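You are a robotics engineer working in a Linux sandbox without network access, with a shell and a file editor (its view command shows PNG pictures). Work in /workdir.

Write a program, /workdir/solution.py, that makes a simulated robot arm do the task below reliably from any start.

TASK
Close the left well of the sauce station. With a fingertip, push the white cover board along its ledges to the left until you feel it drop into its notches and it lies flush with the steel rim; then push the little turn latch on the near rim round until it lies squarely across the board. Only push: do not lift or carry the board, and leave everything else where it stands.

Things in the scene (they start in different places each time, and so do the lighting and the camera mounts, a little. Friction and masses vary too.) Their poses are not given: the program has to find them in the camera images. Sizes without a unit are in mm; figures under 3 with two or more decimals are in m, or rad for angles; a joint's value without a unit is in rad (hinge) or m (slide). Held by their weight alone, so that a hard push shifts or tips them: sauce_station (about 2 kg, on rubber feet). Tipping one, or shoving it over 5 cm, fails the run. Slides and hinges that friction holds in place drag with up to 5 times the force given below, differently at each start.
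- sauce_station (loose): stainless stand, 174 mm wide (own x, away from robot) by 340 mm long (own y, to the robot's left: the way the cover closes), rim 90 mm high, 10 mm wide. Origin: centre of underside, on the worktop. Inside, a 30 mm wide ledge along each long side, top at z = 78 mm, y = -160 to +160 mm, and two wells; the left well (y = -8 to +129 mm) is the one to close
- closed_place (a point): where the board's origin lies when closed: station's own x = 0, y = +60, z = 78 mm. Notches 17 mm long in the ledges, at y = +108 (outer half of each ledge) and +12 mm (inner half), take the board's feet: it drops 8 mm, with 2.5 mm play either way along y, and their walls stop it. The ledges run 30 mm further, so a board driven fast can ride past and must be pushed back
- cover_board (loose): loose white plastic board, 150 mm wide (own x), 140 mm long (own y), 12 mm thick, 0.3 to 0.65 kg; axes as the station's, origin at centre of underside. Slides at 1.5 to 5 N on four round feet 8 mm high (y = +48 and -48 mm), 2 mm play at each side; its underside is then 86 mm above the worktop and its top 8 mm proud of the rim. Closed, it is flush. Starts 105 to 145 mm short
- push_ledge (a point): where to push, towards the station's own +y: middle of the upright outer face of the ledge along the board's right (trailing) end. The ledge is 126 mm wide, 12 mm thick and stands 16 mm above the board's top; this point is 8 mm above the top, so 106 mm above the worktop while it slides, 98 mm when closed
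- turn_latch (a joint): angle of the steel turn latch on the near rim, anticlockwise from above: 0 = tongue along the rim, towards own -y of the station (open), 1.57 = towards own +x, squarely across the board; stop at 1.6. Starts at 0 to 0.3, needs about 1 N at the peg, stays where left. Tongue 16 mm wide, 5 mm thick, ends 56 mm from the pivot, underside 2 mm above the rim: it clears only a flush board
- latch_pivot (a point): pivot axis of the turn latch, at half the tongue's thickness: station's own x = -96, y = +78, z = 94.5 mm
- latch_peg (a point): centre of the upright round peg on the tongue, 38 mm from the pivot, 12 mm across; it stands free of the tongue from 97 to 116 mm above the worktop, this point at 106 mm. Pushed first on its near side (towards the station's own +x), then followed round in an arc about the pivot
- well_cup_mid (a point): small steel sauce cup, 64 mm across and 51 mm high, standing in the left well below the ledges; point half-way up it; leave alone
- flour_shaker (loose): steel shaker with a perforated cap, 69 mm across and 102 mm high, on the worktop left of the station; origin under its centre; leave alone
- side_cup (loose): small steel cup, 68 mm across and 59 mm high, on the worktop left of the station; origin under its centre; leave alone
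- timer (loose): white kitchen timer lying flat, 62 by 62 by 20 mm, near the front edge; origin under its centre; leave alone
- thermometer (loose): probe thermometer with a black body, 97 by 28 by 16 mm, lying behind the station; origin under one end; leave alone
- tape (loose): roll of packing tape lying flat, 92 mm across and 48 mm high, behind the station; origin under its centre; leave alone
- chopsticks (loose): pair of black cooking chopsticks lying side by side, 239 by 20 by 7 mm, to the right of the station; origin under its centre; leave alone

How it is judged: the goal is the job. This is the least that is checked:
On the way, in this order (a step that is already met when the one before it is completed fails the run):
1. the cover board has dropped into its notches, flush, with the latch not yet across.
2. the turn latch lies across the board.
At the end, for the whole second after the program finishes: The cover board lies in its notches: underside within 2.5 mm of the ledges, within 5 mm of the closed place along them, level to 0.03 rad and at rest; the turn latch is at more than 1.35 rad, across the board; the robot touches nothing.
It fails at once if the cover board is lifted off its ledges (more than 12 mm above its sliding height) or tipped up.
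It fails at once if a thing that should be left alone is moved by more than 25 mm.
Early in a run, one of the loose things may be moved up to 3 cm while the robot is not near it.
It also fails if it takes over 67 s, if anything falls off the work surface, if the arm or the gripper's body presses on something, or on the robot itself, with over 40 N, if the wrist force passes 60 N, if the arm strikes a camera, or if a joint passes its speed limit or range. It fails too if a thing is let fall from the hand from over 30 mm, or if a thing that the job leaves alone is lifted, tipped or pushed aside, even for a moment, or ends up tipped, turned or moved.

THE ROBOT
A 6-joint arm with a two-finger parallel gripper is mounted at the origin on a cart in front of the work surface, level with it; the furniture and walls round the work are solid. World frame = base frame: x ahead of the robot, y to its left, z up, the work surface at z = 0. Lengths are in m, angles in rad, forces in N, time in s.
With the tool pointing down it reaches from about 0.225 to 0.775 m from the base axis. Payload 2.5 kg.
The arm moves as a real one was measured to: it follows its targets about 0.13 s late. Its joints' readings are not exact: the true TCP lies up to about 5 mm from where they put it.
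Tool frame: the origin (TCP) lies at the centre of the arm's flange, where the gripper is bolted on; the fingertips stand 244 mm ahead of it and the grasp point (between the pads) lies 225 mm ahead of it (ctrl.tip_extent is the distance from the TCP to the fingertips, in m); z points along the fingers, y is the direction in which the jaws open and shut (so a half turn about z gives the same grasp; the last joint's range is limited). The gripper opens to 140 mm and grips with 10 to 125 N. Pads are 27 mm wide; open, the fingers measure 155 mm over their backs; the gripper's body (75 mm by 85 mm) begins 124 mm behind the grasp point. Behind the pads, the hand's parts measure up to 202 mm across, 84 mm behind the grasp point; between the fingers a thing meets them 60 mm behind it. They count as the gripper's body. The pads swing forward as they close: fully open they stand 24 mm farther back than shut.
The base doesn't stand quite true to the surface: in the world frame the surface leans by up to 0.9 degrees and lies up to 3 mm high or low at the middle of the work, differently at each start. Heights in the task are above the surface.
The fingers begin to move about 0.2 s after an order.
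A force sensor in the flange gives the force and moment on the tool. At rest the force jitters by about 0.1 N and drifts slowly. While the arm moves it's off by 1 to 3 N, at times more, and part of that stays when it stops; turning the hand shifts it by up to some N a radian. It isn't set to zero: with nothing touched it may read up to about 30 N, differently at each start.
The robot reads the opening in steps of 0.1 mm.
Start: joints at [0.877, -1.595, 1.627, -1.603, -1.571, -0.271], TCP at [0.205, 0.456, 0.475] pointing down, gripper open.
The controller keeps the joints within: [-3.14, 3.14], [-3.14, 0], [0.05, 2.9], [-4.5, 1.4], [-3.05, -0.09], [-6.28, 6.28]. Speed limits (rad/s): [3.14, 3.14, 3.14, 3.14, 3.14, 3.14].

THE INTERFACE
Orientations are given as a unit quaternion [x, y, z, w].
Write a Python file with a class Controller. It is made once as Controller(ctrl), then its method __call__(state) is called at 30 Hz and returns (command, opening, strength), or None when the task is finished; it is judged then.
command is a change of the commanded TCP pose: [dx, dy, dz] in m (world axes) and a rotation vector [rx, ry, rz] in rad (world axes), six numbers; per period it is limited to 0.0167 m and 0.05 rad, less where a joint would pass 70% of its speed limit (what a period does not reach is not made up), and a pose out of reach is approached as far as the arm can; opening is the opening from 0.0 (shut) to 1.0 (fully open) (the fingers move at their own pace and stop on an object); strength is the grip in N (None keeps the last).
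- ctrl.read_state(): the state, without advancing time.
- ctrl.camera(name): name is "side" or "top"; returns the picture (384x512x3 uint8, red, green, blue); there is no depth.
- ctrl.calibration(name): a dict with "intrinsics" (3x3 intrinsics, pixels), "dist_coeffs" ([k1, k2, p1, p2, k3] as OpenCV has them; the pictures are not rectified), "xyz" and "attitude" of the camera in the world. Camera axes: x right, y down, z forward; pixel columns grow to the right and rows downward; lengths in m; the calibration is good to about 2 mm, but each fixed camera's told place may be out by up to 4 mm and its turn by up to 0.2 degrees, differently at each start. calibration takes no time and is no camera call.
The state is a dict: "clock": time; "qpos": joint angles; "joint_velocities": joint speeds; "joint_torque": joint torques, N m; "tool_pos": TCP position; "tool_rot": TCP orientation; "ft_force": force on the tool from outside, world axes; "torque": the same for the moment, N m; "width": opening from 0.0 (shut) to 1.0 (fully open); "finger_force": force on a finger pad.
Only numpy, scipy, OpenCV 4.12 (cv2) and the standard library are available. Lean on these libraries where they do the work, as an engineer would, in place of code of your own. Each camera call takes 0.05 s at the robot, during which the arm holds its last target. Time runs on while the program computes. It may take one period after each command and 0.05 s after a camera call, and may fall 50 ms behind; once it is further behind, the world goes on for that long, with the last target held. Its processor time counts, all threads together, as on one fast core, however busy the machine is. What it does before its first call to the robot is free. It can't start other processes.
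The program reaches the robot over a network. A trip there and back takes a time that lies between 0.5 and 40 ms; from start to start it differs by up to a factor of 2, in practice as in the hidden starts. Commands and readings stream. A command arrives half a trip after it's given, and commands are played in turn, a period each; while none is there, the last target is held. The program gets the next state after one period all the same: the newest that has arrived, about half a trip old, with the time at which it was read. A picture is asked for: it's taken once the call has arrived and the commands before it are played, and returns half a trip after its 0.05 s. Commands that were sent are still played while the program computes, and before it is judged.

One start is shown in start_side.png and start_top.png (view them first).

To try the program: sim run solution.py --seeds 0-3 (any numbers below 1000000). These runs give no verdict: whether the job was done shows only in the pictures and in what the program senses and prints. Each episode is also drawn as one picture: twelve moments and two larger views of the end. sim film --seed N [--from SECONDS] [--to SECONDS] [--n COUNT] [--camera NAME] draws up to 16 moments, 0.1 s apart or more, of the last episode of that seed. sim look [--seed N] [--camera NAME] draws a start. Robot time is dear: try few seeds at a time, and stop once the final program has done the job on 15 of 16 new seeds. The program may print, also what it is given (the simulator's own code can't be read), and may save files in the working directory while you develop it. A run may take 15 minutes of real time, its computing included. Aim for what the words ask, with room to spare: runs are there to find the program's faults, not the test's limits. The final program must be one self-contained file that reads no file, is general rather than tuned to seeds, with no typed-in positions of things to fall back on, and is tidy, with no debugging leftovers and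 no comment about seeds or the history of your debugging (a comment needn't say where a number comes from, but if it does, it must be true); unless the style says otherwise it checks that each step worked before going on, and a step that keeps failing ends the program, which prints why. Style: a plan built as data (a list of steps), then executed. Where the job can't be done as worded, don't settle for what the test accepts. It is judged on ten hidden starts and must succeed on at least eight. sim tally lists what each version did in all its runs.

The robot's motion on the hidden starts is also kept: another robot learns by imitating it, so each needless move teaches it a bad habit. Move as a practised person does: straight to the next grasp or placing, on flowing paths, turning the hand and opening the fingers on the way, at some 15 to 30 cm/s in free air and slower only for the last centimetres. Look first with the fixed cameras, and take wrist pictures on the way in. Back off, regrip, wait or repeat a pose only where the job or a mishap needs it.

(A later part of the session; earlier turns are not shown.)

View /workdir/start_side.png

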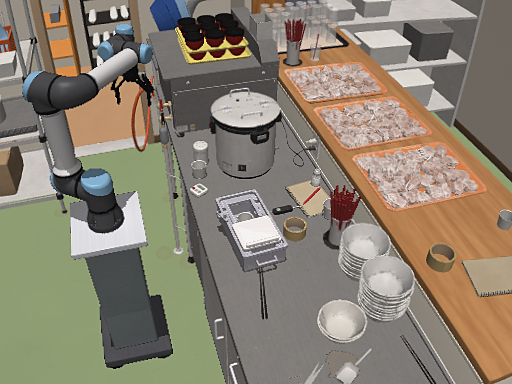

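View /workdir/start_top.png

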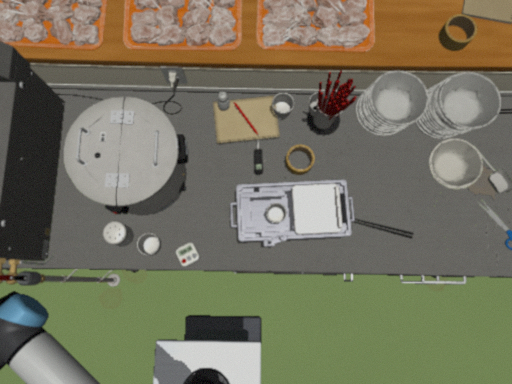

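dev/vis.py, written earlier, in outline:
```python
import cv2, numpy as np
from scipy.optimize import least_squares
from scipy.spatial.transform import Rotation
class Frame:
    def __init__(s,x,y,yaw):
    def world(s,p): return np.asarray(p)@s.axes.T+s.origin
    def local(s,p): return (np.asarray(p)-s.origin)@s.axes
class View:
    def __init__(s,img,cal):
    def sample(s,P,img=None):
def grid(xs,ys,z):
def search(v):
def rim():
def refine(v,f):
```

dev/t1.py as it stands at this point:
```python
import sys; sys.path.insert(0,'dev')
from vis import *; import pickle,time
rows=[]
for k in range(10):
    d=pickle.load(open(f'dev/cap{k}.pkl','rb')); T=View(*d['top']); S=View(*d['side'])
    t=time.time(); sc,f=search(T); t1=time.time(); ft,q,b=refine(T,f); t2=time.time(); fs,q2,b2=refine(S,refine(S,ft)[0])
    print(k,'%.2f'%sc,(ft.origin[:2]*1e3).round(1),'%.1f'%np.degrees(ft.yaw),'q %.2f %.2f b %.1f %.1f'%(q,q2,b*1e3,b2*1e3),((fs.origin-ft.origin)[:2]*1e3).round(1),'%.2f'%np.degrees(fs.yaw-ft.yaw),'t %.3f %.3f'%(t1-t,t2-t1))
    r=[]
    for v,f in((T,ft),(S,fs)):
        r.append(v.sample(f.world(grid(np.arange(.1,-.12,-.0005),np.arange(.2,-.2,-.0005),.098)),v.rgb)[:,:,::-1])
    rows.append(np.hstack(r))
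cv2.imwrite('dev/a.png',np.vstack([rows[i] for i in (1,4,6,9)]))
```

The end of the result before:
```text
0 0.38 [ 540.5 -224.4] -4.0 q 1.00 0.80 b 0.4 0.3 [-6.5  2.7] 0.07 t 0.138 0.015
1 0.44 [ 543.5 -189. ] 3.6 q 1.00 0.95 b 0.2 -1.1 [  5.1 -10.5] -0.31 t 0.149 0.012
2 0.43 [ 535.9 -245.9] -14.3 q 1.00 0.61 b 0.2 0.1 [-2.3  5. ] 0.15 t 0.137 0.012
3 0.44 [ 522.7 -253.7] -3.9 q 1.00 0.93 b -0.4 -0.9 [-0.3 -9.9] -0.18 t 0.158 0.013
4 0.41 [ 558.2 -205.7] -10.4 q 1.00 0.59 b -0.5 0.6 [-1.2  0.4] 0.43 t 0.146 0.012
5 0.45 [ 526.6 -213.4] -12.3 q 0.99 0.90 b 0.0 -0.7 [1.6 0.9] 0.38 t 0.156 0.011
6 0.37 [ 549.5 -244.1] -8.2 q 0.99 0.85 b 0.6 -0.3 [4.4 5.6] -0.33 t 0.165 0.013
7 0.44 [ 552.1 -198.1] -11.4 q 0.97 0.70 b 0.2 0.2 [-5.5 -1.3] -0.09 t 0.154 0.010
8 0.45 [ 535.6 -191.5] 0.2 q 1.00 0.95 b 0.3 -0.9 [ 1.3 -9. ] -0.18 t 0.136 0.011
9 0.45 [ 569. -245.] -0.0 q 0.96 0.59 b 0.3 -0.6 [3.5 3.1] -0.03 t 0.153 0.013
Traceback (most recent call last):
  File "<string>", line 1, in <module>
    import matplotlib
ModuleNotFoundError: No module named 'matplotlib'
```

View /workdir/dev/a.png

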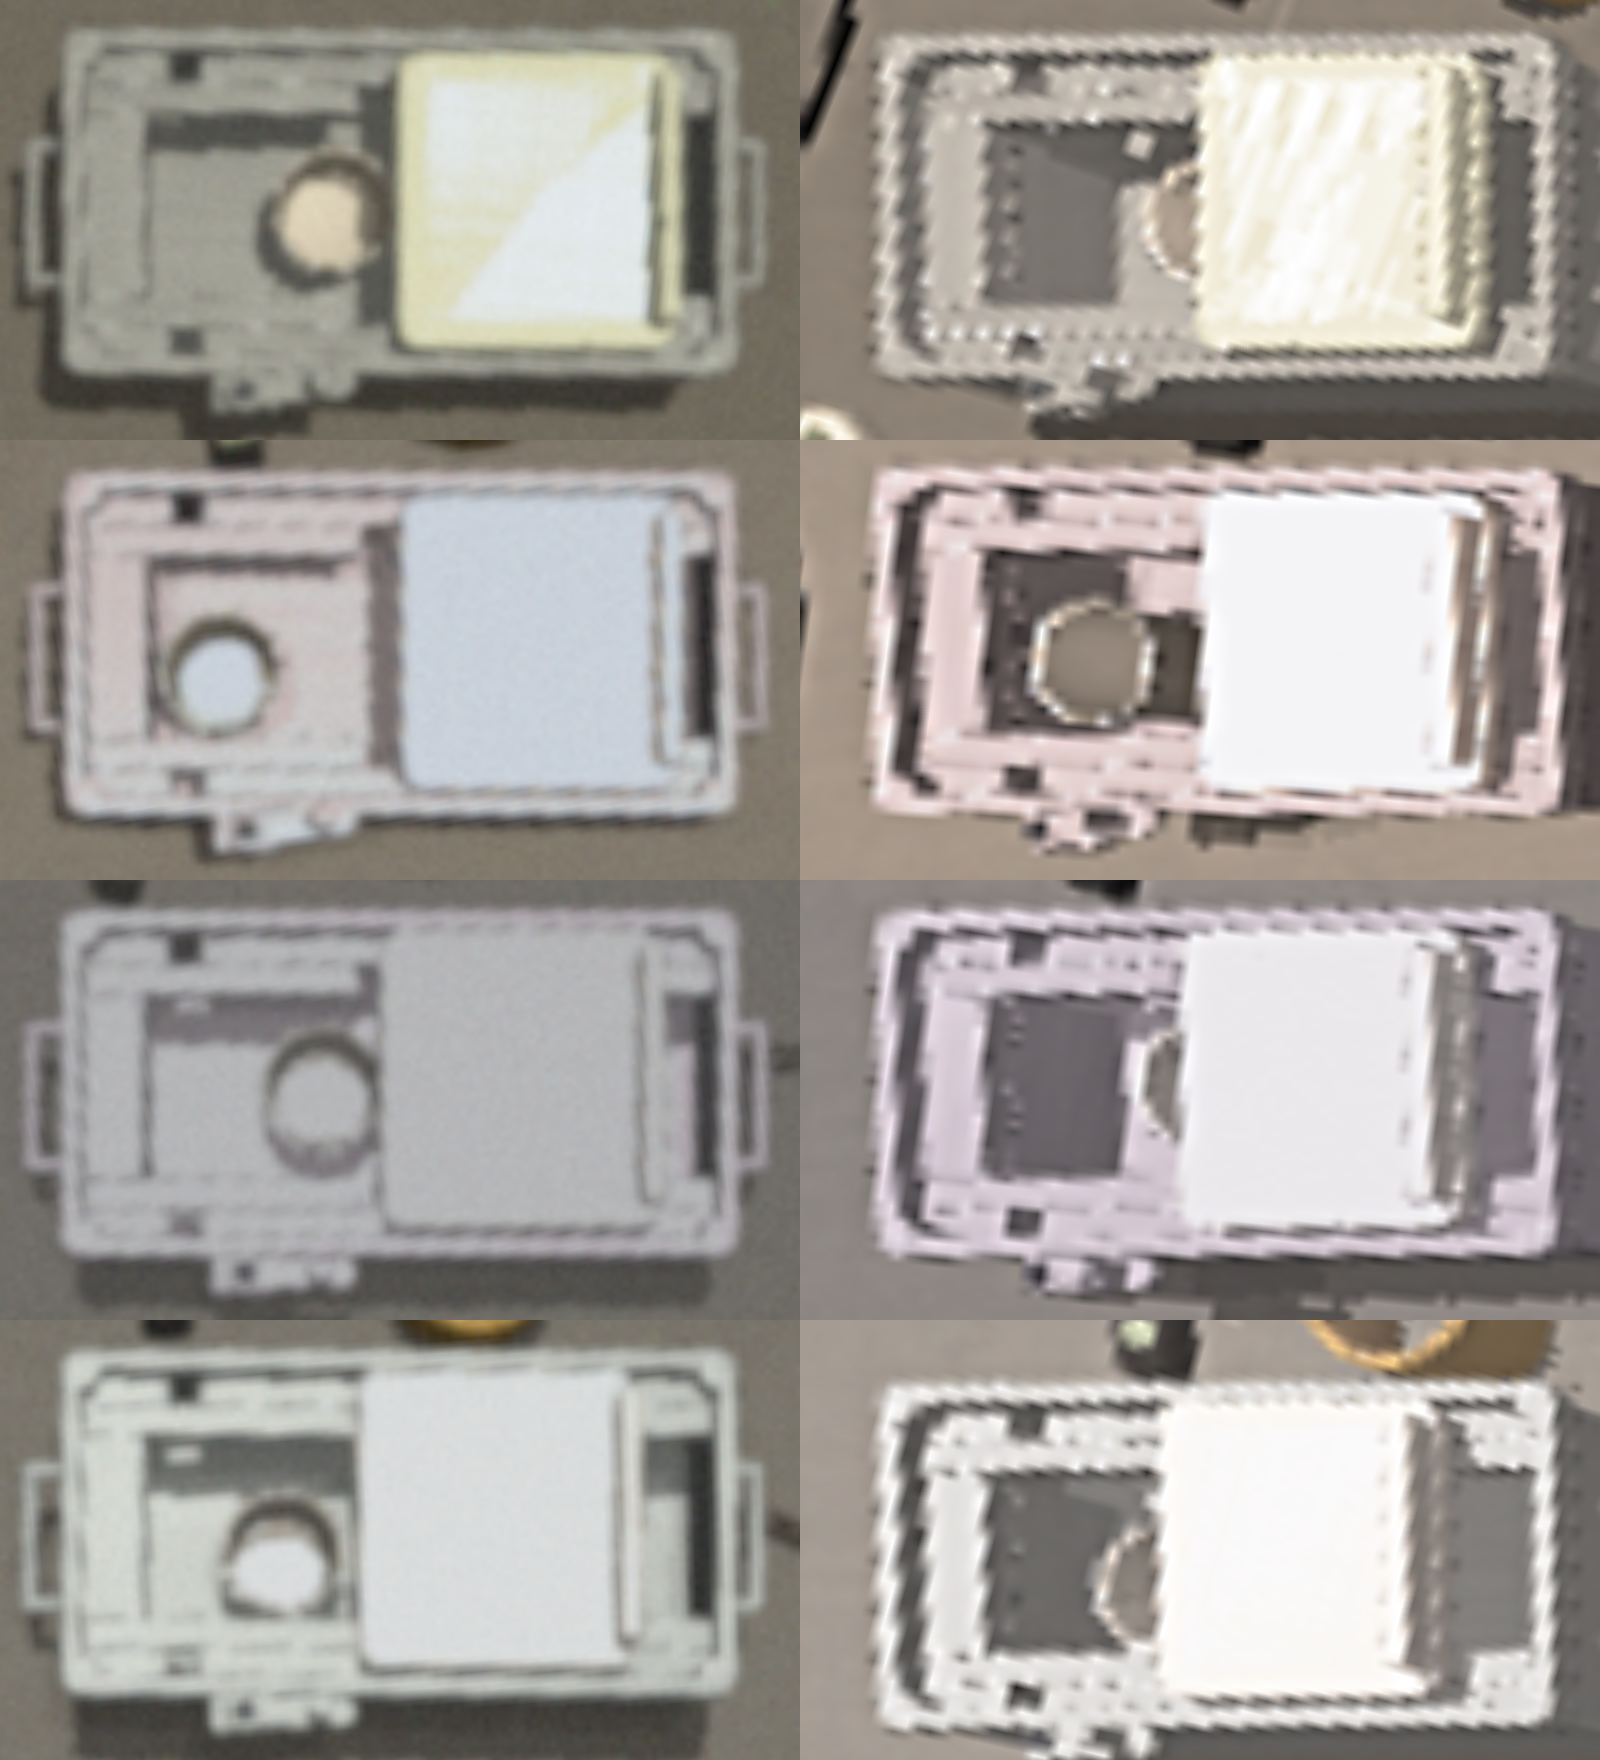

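```bash
cd /workdir; cat >> dev/vis.py <<'E'
def search(v,around,reach,turns,c):
    nx,ny=round(HALF_X/c),round(HALF_Y/c)
    xs=np.arange(-reach[0]-HALF_X,reach[0]+HALF_X,c); ys=np.arange(-reach[1]-HALF_Y,reach[1]+HALF_Y,c); best=(-9,None)
    for t in turns:
        f=Frame(*around.origin[:2],around.yaw+t); a=v.sample(f.world(grid(xs,ys,RIM_Z)))
        gx=cv2.blur(np.clip(cv2.Sobel(a,-1,0,1)/4,-.25,.25),(2*ny,1)); gy=cv2.blur(np.clip(cv2.Sobel(a,-1,1,0)/4,-.25,.25),(1,2*nx))
        sides=np.stack([gx[:-2*nx,ny:-ny],-gx[2*nx:,ny:-ny],gy[nx:-nx,:-2*ny],-gy[nx:-nx,2*ny:]])
        sc=sides.mean(0)+sides.min(0)
        i,j=np.unravel_index(sc.argmax(),sc.shape)
        if sc[i,j]>best[0]: best=(sc[i,j],Frame(*f.world([xs[i+nx],ys[j+ny],0])[:2],f.yaw))
    return best
def step(v,f,ys,z,hw=.058):
    xs=np.linspace(-hw,hw,30)
    a=v.sample(f.world(grid(xs,ys-.002,z)))-v.sample(f.world(grid(xs,ys+.002,z)))
    return np.clip(a,-.25,.25).mean(0)
E
cat > dev/t1.py <<'E'
import sys; sys.path.insert(0,'dev')
from vis import *; import pickle,time
im=np.full((1500,1600,3),255,'u1')
for k in range(10):
    d=pickle.load(open(f'dev/cap{k}.pkl','rb')); T=View(*d['top']); S=View(*d['side'])
    t=time.time(); sc,f=search(T,Frame(.5,0,0),(.2,.4),np.radians(np.arange(-30,31,3)),.004); t1=time.time(); ft,q,b=refine(T,f); t2=time.time(); 
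    sc2,f=search(S,ft,(.025,.03),[0],.002);fs,q2,b2=refine(S,f)
    print(k,'%.2f %.2f'%(sc,sc2),(ft.origin[:2]*1e3).round(1),'%.1f'%np.degrees(ft.yaw),'q %.2f %.2f b %.1f %.1f'%(q,q2,b*1e3,b2*1e3),((f.origin-ft.origin)[:2]*1e3).round(1),((fs.origin-ft.origin)[:2]*1e3).round(1),'%.2f'%np.degrees(fs.yaw-ft.yaw),'t %.3f %.3f'%(t1-t,t2-t1))
    ys=np.arange(-.1,.1,.00025)
    for j,(v,f) in enumerate(((T,ft),(S,fs))):
        o=[]
        for (dy,z,sg),col in zip(((.07,.098,1),(-.054,.114,1),(-.066,.114,-1),(-.054,.098,-1)),((0,0,255),(0,160,0),(255,0,0),(0,0,0))):
            s=sg*step(v,f,ys+dy,z); o.append(ys[s.argmax()]*1e3)
            cv2.polylines(im,[np.c_[np.arange(800)+800*j,k*150+100-s*350].astype('i4')],False,col)
        print('    ',np.round(o,1))
cv2.imwrite('dev/a.png',im)
E
python3 dev/t1.py
```

View /workdir/dev/a.png

```text
0 0.44 0.44 [ 540.5 -224.4] -4.0 q 1.00 0.80 b 0.4 0.4 [-5.7  4.4] [-6.6  2.7] 0.18 t 0.169 0.013
     [ 99.   54.3 -72.2 -87.2]
     [ 66.8  36.3 -76.7 -71.5]
1 0.42 0.44 [ 543.5 -189. ] 3.6 q 1.00 0.96 b 0.2 -1.0 [ 4.6 -9.7] [  5.  -10.4] -0.31 t 0.172 0.012
     [-70.7  54.3 -56.5 -71.2]
     [ 90.3  38.8 -73.  -89.2]
2 0.41 0.39 [ 535.9 -245.9] -14.3 q 1.00 0.63 b 0.2 0.0 [-0.5  6.3] [-2.3  4.6] 0.10 t 0.174 0.014
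     [  83.8   68.3 -100.   -75.7]
     [ 65.8  52.  -62.  -57.5]
3 0.43 0.42 [ 522.7 -253.7] -4.0 q 1.00 0.91 b -0.4 -0.9 [  1.3 -10.1] [-0.3 -9.9] -0.15 t 0.158 0.012
     [-69.   56.  -56.7 -72. ]
     [ 67.8  39.  -72.2 -70. ]
4 0.41 0.34 [ 558.2 -205.6] -10.4 q 0.98 0.64 b -0.5 0.3 [0. 0.] [-1.3 -0.6] 0.52 t 0.169 0.014
     [-70.7  53.5 -99.8  69.8]
     [ 69.  -99.  -76.7 -73.5]
5 0.45 0.43 [ 526.6 -213.4] -12.3 q 0.99 0.89 b 0.0 -0.5 [2.4 1.5] [1.7 1.1] 0.41 t 0.127 0.011
     [  98.5 -100.   -99.   -90.2]
     [ 66.8  35.8 -75.7 -72.2]
6 0.45 0.46 [ 549.5 -244.1] -8.2 q 0.99 0.84 b 0.6 -0.3 [5.1 7.3] [4.4 5.6] -0.31 t 0.141 0.012
     [ 99.3  63.5 -99.8 -94.2]
     [ 69.8  47.  -65.5 -62. ]
7 0.44 0.39 [ 552.1 -198.1] -11.4 q 0.98 0.70 b 0.2 0.1 [-3.9  0.8] [-5.5 -1.5] -0.09 t 0.142 0.010
     [  98.8   72.  -100.   -88.2]
     [ 68.   55.3 -57.2 -52.2]
8 0.41 0.45 [ 535.6 -191.5] 0.2 q 1.00 0.97 b 0.3 -0.9 [  2. -10.] [ 1.3 -8.9] -0.14 t 0.147 0.013
     [ 98.5 -75.7 -98.8 -89. ]
     [ 65.8  37.  -74.7 -70.7]
9 0.44 0.44 [ 569.  -245.1] -0.0 q 0.96 0.95 b 0.2 -0.6 [-12.   2.] [-11.2   3.1] 0.30 t 0.123 0.012
     [  98.8 -100.   -98.2  -52. ]
     [ 66.8  58.3 -53.2 -49.2]
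```

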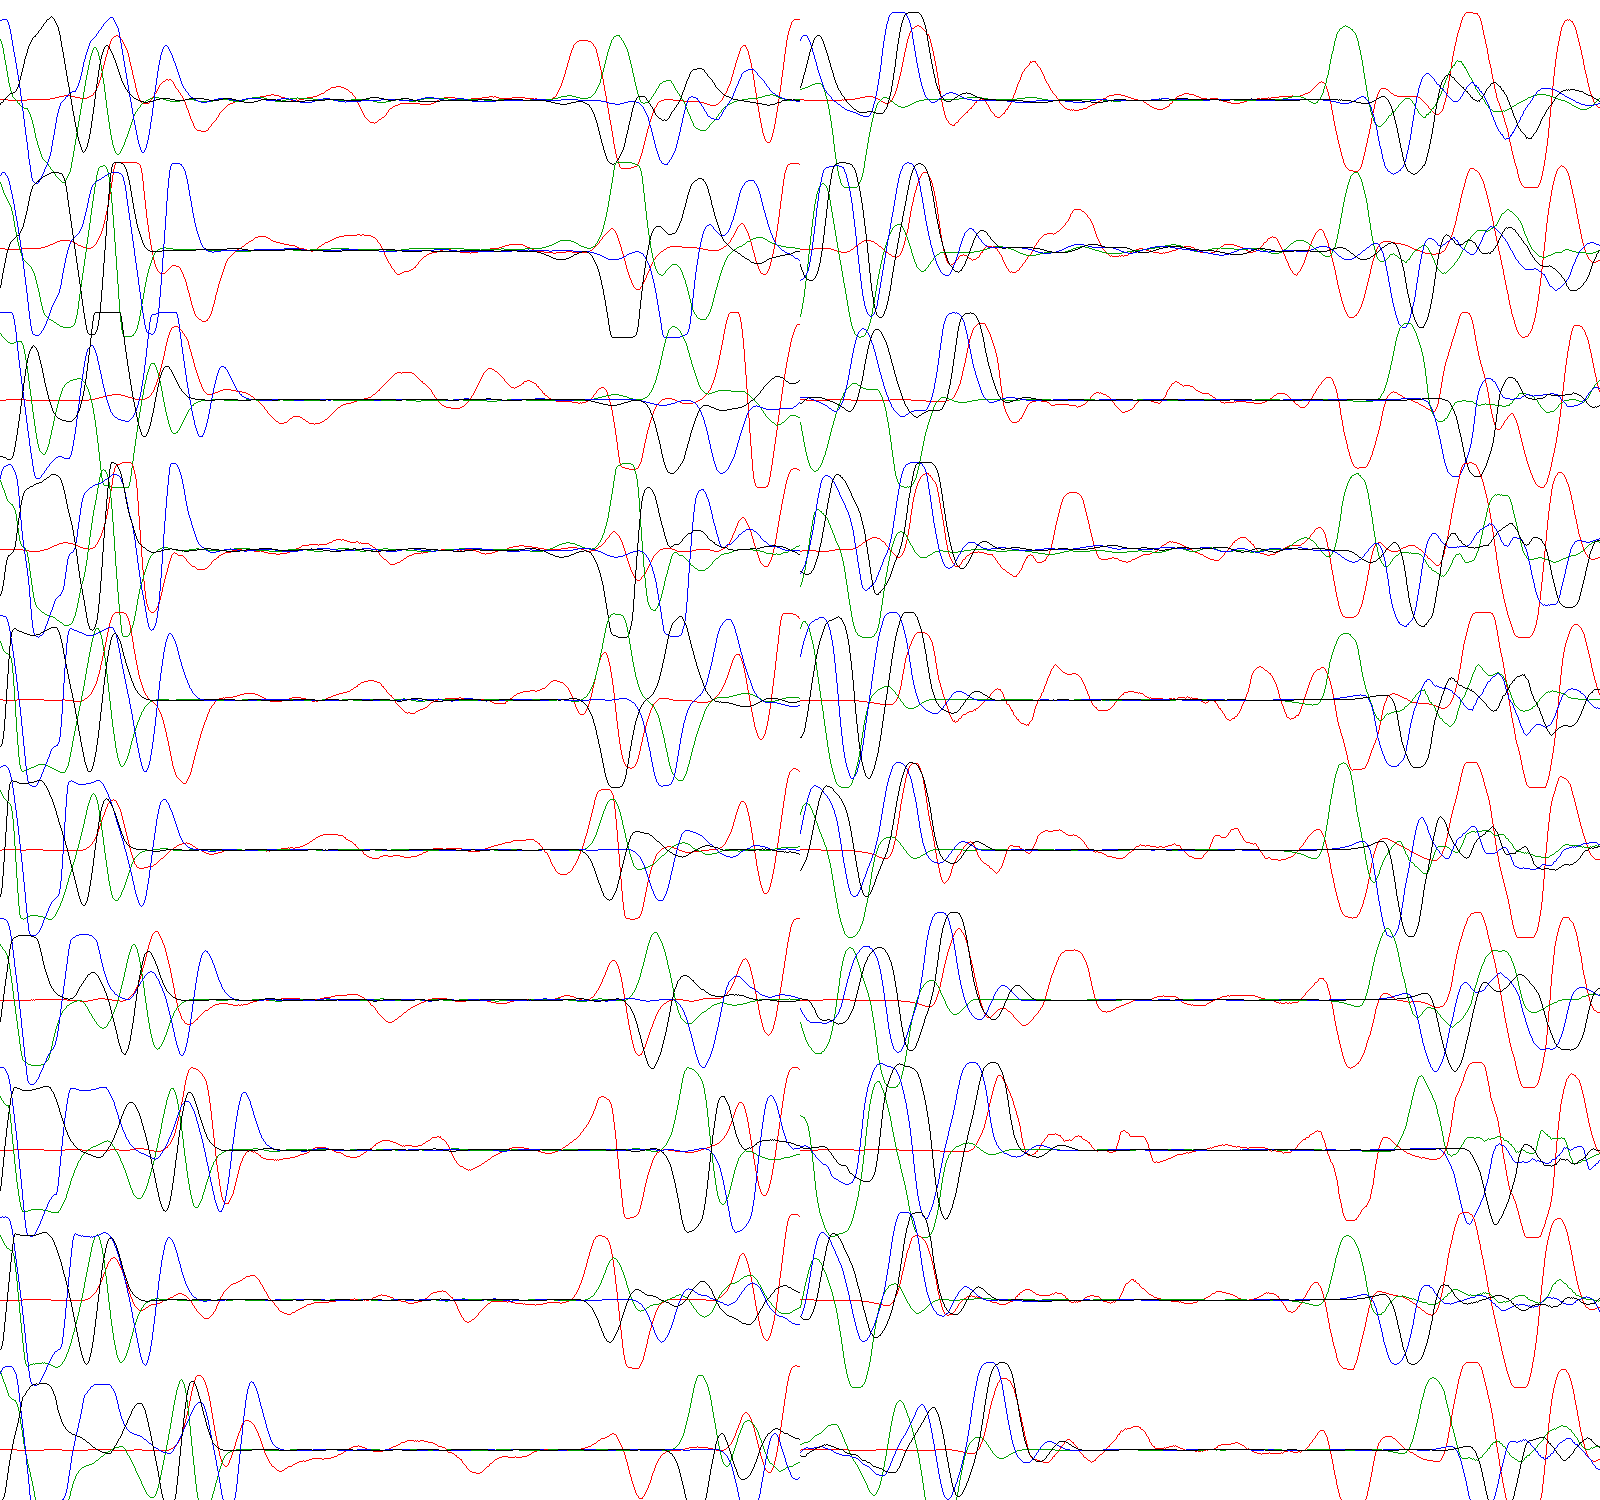

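```bash
cd /workdir; cat > solution.py <<'E'
"""Close the sauce station's left well: slide the cover into its notches, then turn the latch."""
from collections import deque, namedtuple

import cv2
import numpy as np
from scipy.interpolate import BSpline
from scipy.optimize import least_squares
from scipy.spatial.transform import Rotation

PERIOD = 1 / 30

# Station, in its own frame (m, rad).
HALF_X, HALF_Y, RIM_Z = 0.087, 0.170, 0.090
CLOSED_Y, NOTCH_PLAY = 0.060, 0.0025
PIVOT = np.array([-0.096, 0.078])
PEG_ARM, PEG_RADIUS, LATCH_STOP = 0.038, 0.006, 1.6
BOARD_HALF, LEDGE_THICKNESS, LEDGE_HEIGHT = 0.070, 0.012, 0.016
SLIDING_TOP_Z = 0.098

FINGER_SIDE, FINGER_BACK = 0.0135, 0.012
PUSH_Z, PEG_Z, HOVER_Z = 0.100, 0.103, 0.140
STANDOFF = 0.015
FAST, NEAR, PUSH, TOUCH, CREEP = 0.28, 0.15, 0.10, 0.045, 0.012
ACCELERATION = 0.6


class StepFailed(Exception):
    pass


class Frame:
    def __init__(self, x, y, yaw):
        self.origin = np.array([x, y, 0.0])
        self.yaw = yaw
        self.axes = Rotation.from_euler("z", yaw).as_matrix()

    def world(self, points):
        return np.asarray(points) @ self.axes.T + self.origin

    def local(self, points):
        return (np.asarray(points) - self.origin) @ self.axes

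    def poses(self, poses):
        poses = np.asarray(poses, float)
        return np.column_stack([self.world(poses[:, :3]), poses[:, 3] + self.yaw])


def grid(xs, ys, z):
    x, y = np.meshgrid(xs, ys, indexing="ij")
    return np.stack([x, y, np.full_like(x, z)], -1)


def rim_outline():
    points, normals = [], []
    for side in (-1, 1):
        for y in np.arange(-0.15, 0.151, 0.01):
            if side > 0 or not 0.005 < y < 0.105:
                points.append([side * HALF_X, y, RIM_Z])
                normals.append([side, 0, 0])
        for x in np.arange(-0.072, 0.073, 0.006):
            points.append([x, side * HALF_Y, RIM_Z])
            normals.append([0, side, 0])
    return np.array(points), np.array(normals, float)


RIM_POINTS, RIM_NORMALS = rim_outline()


class View:
    def __init__(self, ctrl, name):
        self.name = name
        self.shade = np.log(ctrl.camera(name).astype(np.float32).mean(2) + 10)
        self.cal = ctrl.calibration(name)
        self.axes = Rotation.from_quat(self.cal["attitude"]).as_matrix()

    def sample(self, points):
        rays = (points - self.cal["xyz"]) @ self.axes
        uv = rays[..., :2] / rays[..., 2:]
        uv *= 1 + self.cal["dist_coeffs"][0] * (uv ** 2).sum(-1, keepdims=True)
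        k = np.asarray(self.cal["intrinsics"])
        pixels = (uv * np.diag(k)[:2] + k[:2, 2]).astype(np.float32)
        return cv2.remap(self.shade, pixels, None, cv2.INTER_LINEAR, borderMode=cv2.BORDER_REPLICATE)

    def search_rim(self, around, reach, turns, cell):
        nx, ny = round(HALF_X / cell), round(HALF_Y / cell)
        xs = np.arange(-reach[0] - HALF_X, reach[0] + HALF_X, cell)
        ys = np.arange(-reach[1] - HALF_Y, reach[1] + HALF_Y, cell)
        plane = grid(xs, ys, RIM_Z)
        found = []
        for turn in turns:
            frame = Frame(*around.origin[:2], around.yaw + turn)
            shade = self.sample(frame.world(plane))
            gx = cv2.blur(np.clip(cv2.Sobel(shade, -1, 0, 1) / 4, -0.25, 0.25), (2 * ny, 1))
            gy = cv2.blur(np.clip(cv2.Sobel(shade, -1, 1, 0) / 4, -0.25, 0.25), (1, 2 * nx))
            sides = np.stack([gx[:-2 * nx, ny:-ny], -gx[2 * nx:, ny:-ny],
                              gy[nx:-nx, :-2 * ny], -gy[nx:-nx, 2 * ny:]])
            score = sides.mean(0) + sides.min(0)
            i, j = np.unravel_index(score.argmax(), score.shape)
            found.append((score[i, j], *frame.world([xs[i + nx], ys[j + ny], 0])[:2], frame.yaw))
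        return Frame(*max(found)[1:])

    def fit_rim(self, frame):
        for reach in (0.009, 0.005):
            offsets = np.arange(-reach - 0.002, reach + 0.0021, 0.0005)
            shade = self.sample(frame.world(RIM_POINTS[:, None] + RIM_NORMALS[:, None] * offsets[:, None]))
            fall = cv2.GaussianBlur(shade[:, :-8] - shade[:, 8:], (5, 1), 0)
            peak = fall.argmax(1)
            seen = (fall.max(1) > 0.06) & (peak > 0) & (peak < fall.shape[1] - 1)
            if seen.sum() < 10:
                return frame, 0.0
            edges = frame.world(RIM_POINTS + RIM_NORMALS * offsets[4:-4][peak][:, None])[seen]

            def misfit(p):
                return ((Frame(*p[:3]).local(edges) - RIM_POINTS[seen]) * RIM_NORMALS[seen]).sum(1) - p[3]

            fit = least_squares(misfit, [*frame.origin[:2], frame.yaw, 0], loss="cauchy",
                                f_scale=0.001, x_scale=[1, 1, 8, 1])
            frame = Frame(*fit.x[:3])
        return frame, (abs(fit.fun) < 0.002).sum() / len(RIM_POINTS)

    def find_board(self, frame, top_z):
        xs = np.linspace(-0.058, 0.058, 30)
        ys = np.arange(-0.095, 0.0951, 0.0005)

        def fall(shift, z):
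            before, after = (self.sample(frame.world(grid(xs, ys + shift + d, z))) for d in (-0.002, 0.002))
            return np.clip(before - after, -0.25, 0.25)

        leading = fall(BOARD_HALF, top_z).mean(0)
        if self.name == "top":
            ledge = -fall(LEDGE_THICKNESS - BOARD_HALF + 0.002, top_z).mean(0)
        else:
            ledge = -fall(-BOARD_HALF, top_z + LEDGE_HEIGHT).mean(0)
        face = self.sample(frame.world(grid(xs, np.arange(-0.135, 0.1551, 0.0005), top_z)))
        rough = np.convolve(abs(np.gradient(face, axis=1)).mean(0) * 8, np.ones(201) / 201, "valid")
        score = leading + ledge - 3 * rough
        return ys[score.argmax()], score.max()


def curve(*controls):
    n = len(controls)
    degree = min(3, n - 1)
    knots = np.r_[np.zeros(degree), np.linspace(0, 1, n - degree + 1), np.ones(degree)]
    return BSpline(knots, np.array(controls, float), degree)(np.linspace(0, 1, 120))


def timed(legs, start_speed, end_speed):
    poses = np.vstack([p for p, _ in legs])
    limit = np.concatenate([np.full(len(p), v) for p, v in legs])
    keep = np.r_[True, np.linalg.norm(np.diff(poses[:, :3], axis=0), axis=1) > 1e-7]
    poses, limit = poses[keep], limit[keep]
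    steps = np.linalg.norm(np.diff(poses[:, :3], axis=0), axis=1)
    run = 2 * ACCELERATION * np.r_[0, np.cumsum(steps)]
    limit[0], limit[-1] = start_speed, end_speed
    rising = np.minimum.accumulate(limit ** 2 - run) + run
    falling = np.minimum.accumulate((limit ** 2 + run)[::-1])[::-1] - run
    speed = np.sqrt(np.maximum(np.minimum(rising, falling), 1e-6))
    times = np.r_[0, np.cumsum(2 * steps / (speed[1:] + speed[:-1]))]
    ticks = np.linspace(0, times[-1], max(1, round(times[-1] / PERIOD)) + 1)[1:]
    return np.column_stack([np.interp(ticks, times, column) for column in poses.T])


class Controller:
    def __init__(self, ctrl):
        self.ctrl = ctrl
        self.state = ctrl.read_state()
        self.target = self.tip()
        self.speed = 0.0
        self.phase = ""
        self.run = self.execute()

    def __call__(self, state):
        self.state = state
        command = next(self.run, None)
        return None if command is None else (command, 0.0, 40.0)

    def tip(self):
        axes = Rotation.from_quat(self.state["tool_rot"]).as_matrix()
        heading = np.arctan2(axes[1, 1], axes[0, 1])
        return np.r_[self.state["tool_pos"] + axes[:, 2] * self.ctrl.tip_extent, heading]

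    def here(self):
        return np.r_[self.station.local(self.target[:3]), self.target[3] - self.station.yaw]

    def follow(self, legs, end_speed=0.0, until=None):
        for pose in timed([(self.station.poses(p), v) for p, v in legs], self.speed, end_speed):
            if until and until():
                self.speed = 0.0
                return True
            change, self.target = pose - self.target, pose
            self.speed = np.linalg.norm(change[:3]) / PERIOD
            yield np.r_[change[:3], 0, 0, change[3]]
        return False

    def wall(self, direction, rise):
        hist = deque(maxlen=12)
        def until():
            hist.append(self.station.axes.T @ self.state["ft_force"] @ -np.array(direction))
            return hist[-1] - np.median(hist) > rise
        return until

    def execute(self):
        top, side = View(self.ctrl, "top"), View(self.ctrl, "side")
        ft, q = top.fit_rim(top.search_rim(Frame(.5, 0, 0), (.2, .4), np.radians(np.arange(-30, 31, 3)), .004))
        fs, q2 = side.fit_rim(side.search_rim(ft, (.025, .03), [0], .002))
        off = (fs.origin - ft.origin)[:2] * [.35, .25]
        self.station = Frame(*(ft.origin[:2] + off), ft.yaw)
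        yb, sb = top.find_board(ft, SLIDING_TOP_Z)
        print(ft.origin, ft.yaw, q, q2, fs.origin - ft.origin, yb, sb, side.find_board(fs, SLIDING_TOP_Z))
        y0 = yb - BOARD_HALF - FINGER_SIDE
        h = self.here()
        hover = np.array([0, y0 - STANDOFF, HOVER_Z, 0])
        self.phase = "fly"
        yield from self.follow([(curve(h, hover + [0, 0, .07, 0], hover), FAST)], TOUCH)
        top = View(self.ctrl, "top")
        f2, q = top.fit_rim(top.search_rim(ft, (.04, .04), np.radians([-6, -3, 0, 3, 6]), .004))
        print(self.state["clock"], f2.origin - ft.origin, f2.yaw - ft.yaw, q, top.find_board(f2, SLIDING_TOP_Z))
        self.station = Frame(*(f2.origin[:2] + off), f2.yaw)
        self.phase = "down"
        h = self.here()
        a = [0, y0 - STANDOFF, PUSH_Z, 0]
        b = [0, y0 - .008, PUSH_Z, 0]
        c = [0, y0 + .008, PUSH_Z, 0]
        yw = CLOSED_Y + NOTCH_PLAY - BOARD_HALF - FINGER_SIDE
        d = [0, yw - .014, PUSH_Z, 0]
        yield from self.follow([(curve(h, hover, a, a, b), .08), (curve(b, c), TOUCH), (curve(c, d), PUSH)], CREEP)
        self.phase = "creep"
        hit = yield from self.follow([(curve(d, [0, yw + .012, PUSH_Z, 0]), CREEP)], until=self.wall([0, 1, 0], 4))
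        dy = self.station.local(self.tip()[:3])[1] - yw
        print("wall", hit, dy)
        self.phase = "round"
        h = self.here()
        gap = PEG_RADIUS + FINGER_BACK

        def arc(t):
            t = np.atleast_1d(t)
            return np.column_stack([PIVOT[0] + PEG_ARM * np.sin(t) - gap * np.cos(t),
                                    PIVOT[1] + dy - PEG_ARM * np.cos(t) - gap * np.sin(t), PEG_Z + 0 * t, t])
        s = arc(0.)[0]
        yield from self.follow([(curve(h, h + [0, -.015, 0, 0], [-.05, -.04, .115, 0], [s[0] - .03, -.02, .115, 0],
                                       s + [-.03, 0, 0, 0], s + [-.012, 0, 0, 0]), NEAR)], TOUCH)
        side = View(self.ctrl, "side")
        f3, q = side.fit_rim(fs)
        print(self.state["clock"], f3.origin - fs.origin, q, side.find_board(f3, RIM_Z))
        self.phase = "arc"
        yield from self.follow([(curve(self.here(), s), TOUCH), (arc(np.linspace(0, 1.35, 100)), TOUCH)], CREEP)
        self.phase = "arccreep"
        hit = yield from self.follow([(curve(self.here(), arc(1.45)[0]), CREEP), (arc(np.linspace(1.45, 1.57, 20)), CREEP),
                                      (curve(arc(1.57)[0], arc(1.57)[0] + [0, .010, 0, 0]), CREEP)], until=self.wall([0, 1, 0], 4))
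        print("stop", hit, self.station.local(self.tip()[:3]) - arc(1.6)[0][:3])
        self.phase = "away"
        h = self.here()
        yield from self.follow([(curve(h, h + [0, -.008, 0, 0], h + [0, -.008, .03, 0], h + [0, -.008, .08, 0]), NEAR)])
        for _ in range(6):
            yield np.zeros(6)
        View(self.ctrl, "side"), View(self.ctrl, "top")
E
cat > dev/wrap.py <<'E'
import numpy as np, pickle, os
G={}
exec(open('/workdir/solution.py').read(),G)
if os.path.exists('/workdir/dev/inject.py'): exec(open('/workdir/dev/inject.py').read(),G)
class Proxy:
    def __init__(s,c): s.c=c; s.pics=[]; s.tip_extent=c.tip_extent; s.t=0
    def camera(s,n):
        im=s.c.camera(n); s.pics.append((n,s.t,im,s.c.calibration(n))); return im
    def calibration(s,n): return s.c.calibration(n)
    def read_state(s): return s.c.read_state()
class Controller:
    def __init__(s,ctrl):
        s.p=Proxy(ctrl); s.c=G['Controller'](s.p); s.log=[]
    def __call__(s,st):
        s.p.t=st['clock']; r=s.c(st); c=s.c
        if getattr(c,'station',None) is not None:
            F=c.station
            s.log.append((getattr(c,'phase',''),st['clock'],*c.here(),*F.local(c.tip()[:3]),*(st['ft_force']@F.axes),*(st['torque']@F.axes),st['width']))
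        if r is None:
            for _ in(0,): s.p.camera('side'); s.p.camera('top')
            k=0
            while os.path.exists(f'/workdir/dev/log{k}.pkl'):k+=1
            pickle.dump((s.log,s.p.pics),open(f'/workdir/dev/log{k}.pkl','wb')); print('log',k)
        return r
E
cat > dev/show.py <<'E'
import pickle,sys,numpy as np
L,P=pickle.load(open(f'/workdir/dev/log{sys.argv[1]}.pkl','rb'))
t0,t1=map(float,sys.argv[2:4]); n=int(sys.argv[4]) if len(sys.argv)>4 else 1
L=[l for l in L if t0<=l[1]<=t1]; f0=np.array(L[0][9:15])
for l in L[::n]:
    a=np.array(l[2:]); f=a[7:13]-f0
    print('%-8s %.2f cmd %6.1f %6.1f %5.1f %.2f tip %6.1f %6.1f %5.1f F %5.1f %5.1f %5.1f M %5.2f %5.2f %5.3f'%(l[0][:8],l[1],*a[:3]*1e3,a[3],*a[4:7]*1e3,*f))
E
cat > dev/t2.py <<'E'
import sys,pickle; sys.path.insert(0,'.')
from solution import *
class C:
    def __init__(s,d): s.d=d
    def camera(s,n): return s.d[n][0]
    def calibration(s,n): return s.d[n][1]
for k in range(10):
    c=C(pickle.load(open(f'dev/cap{k}.pkl','rb'))); top,side=View(c,'top'),View(c,'side')
    ft, q = top.fit_rim(top.search_rim(Frame(.5, 0, 0), (.2, .4), np.radians(np.arange(-30, 31, 3)), .004))
    fs, q2 = side.fit_rim(side.search_rim(ft, (.025, .03), [0], .002))
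    print(k,np.round(top.find_board(ft,.098),4),np.round(side.find_board(fs,.098),4))
E
python3 dev/t2.py
```

```text
0 [-0.071   0.3092] [-0.0705  0.4201]
1 [-0.0695  0.4706] [-0.069   0.3984]
2 [-0.0565  0.288 ] [-0.056   0.4483]
3 [-0.0695  0.4777] [-0.0685  0.4087]
4 [-0.0695  0.4174] [-0.0715  0.4212]
5 [-0.0715  0.2663] [-0.0715  0.4907]
6 [-0.061   0.3056] [-0.0605  0.4463]
7 [-0.051  0.367] [-0.051   0.4303]
8 [-0.071   0.2657] [-0.0705  0.4175]
9 [-0.05    0.3944] [-0.049   0.4463]
```

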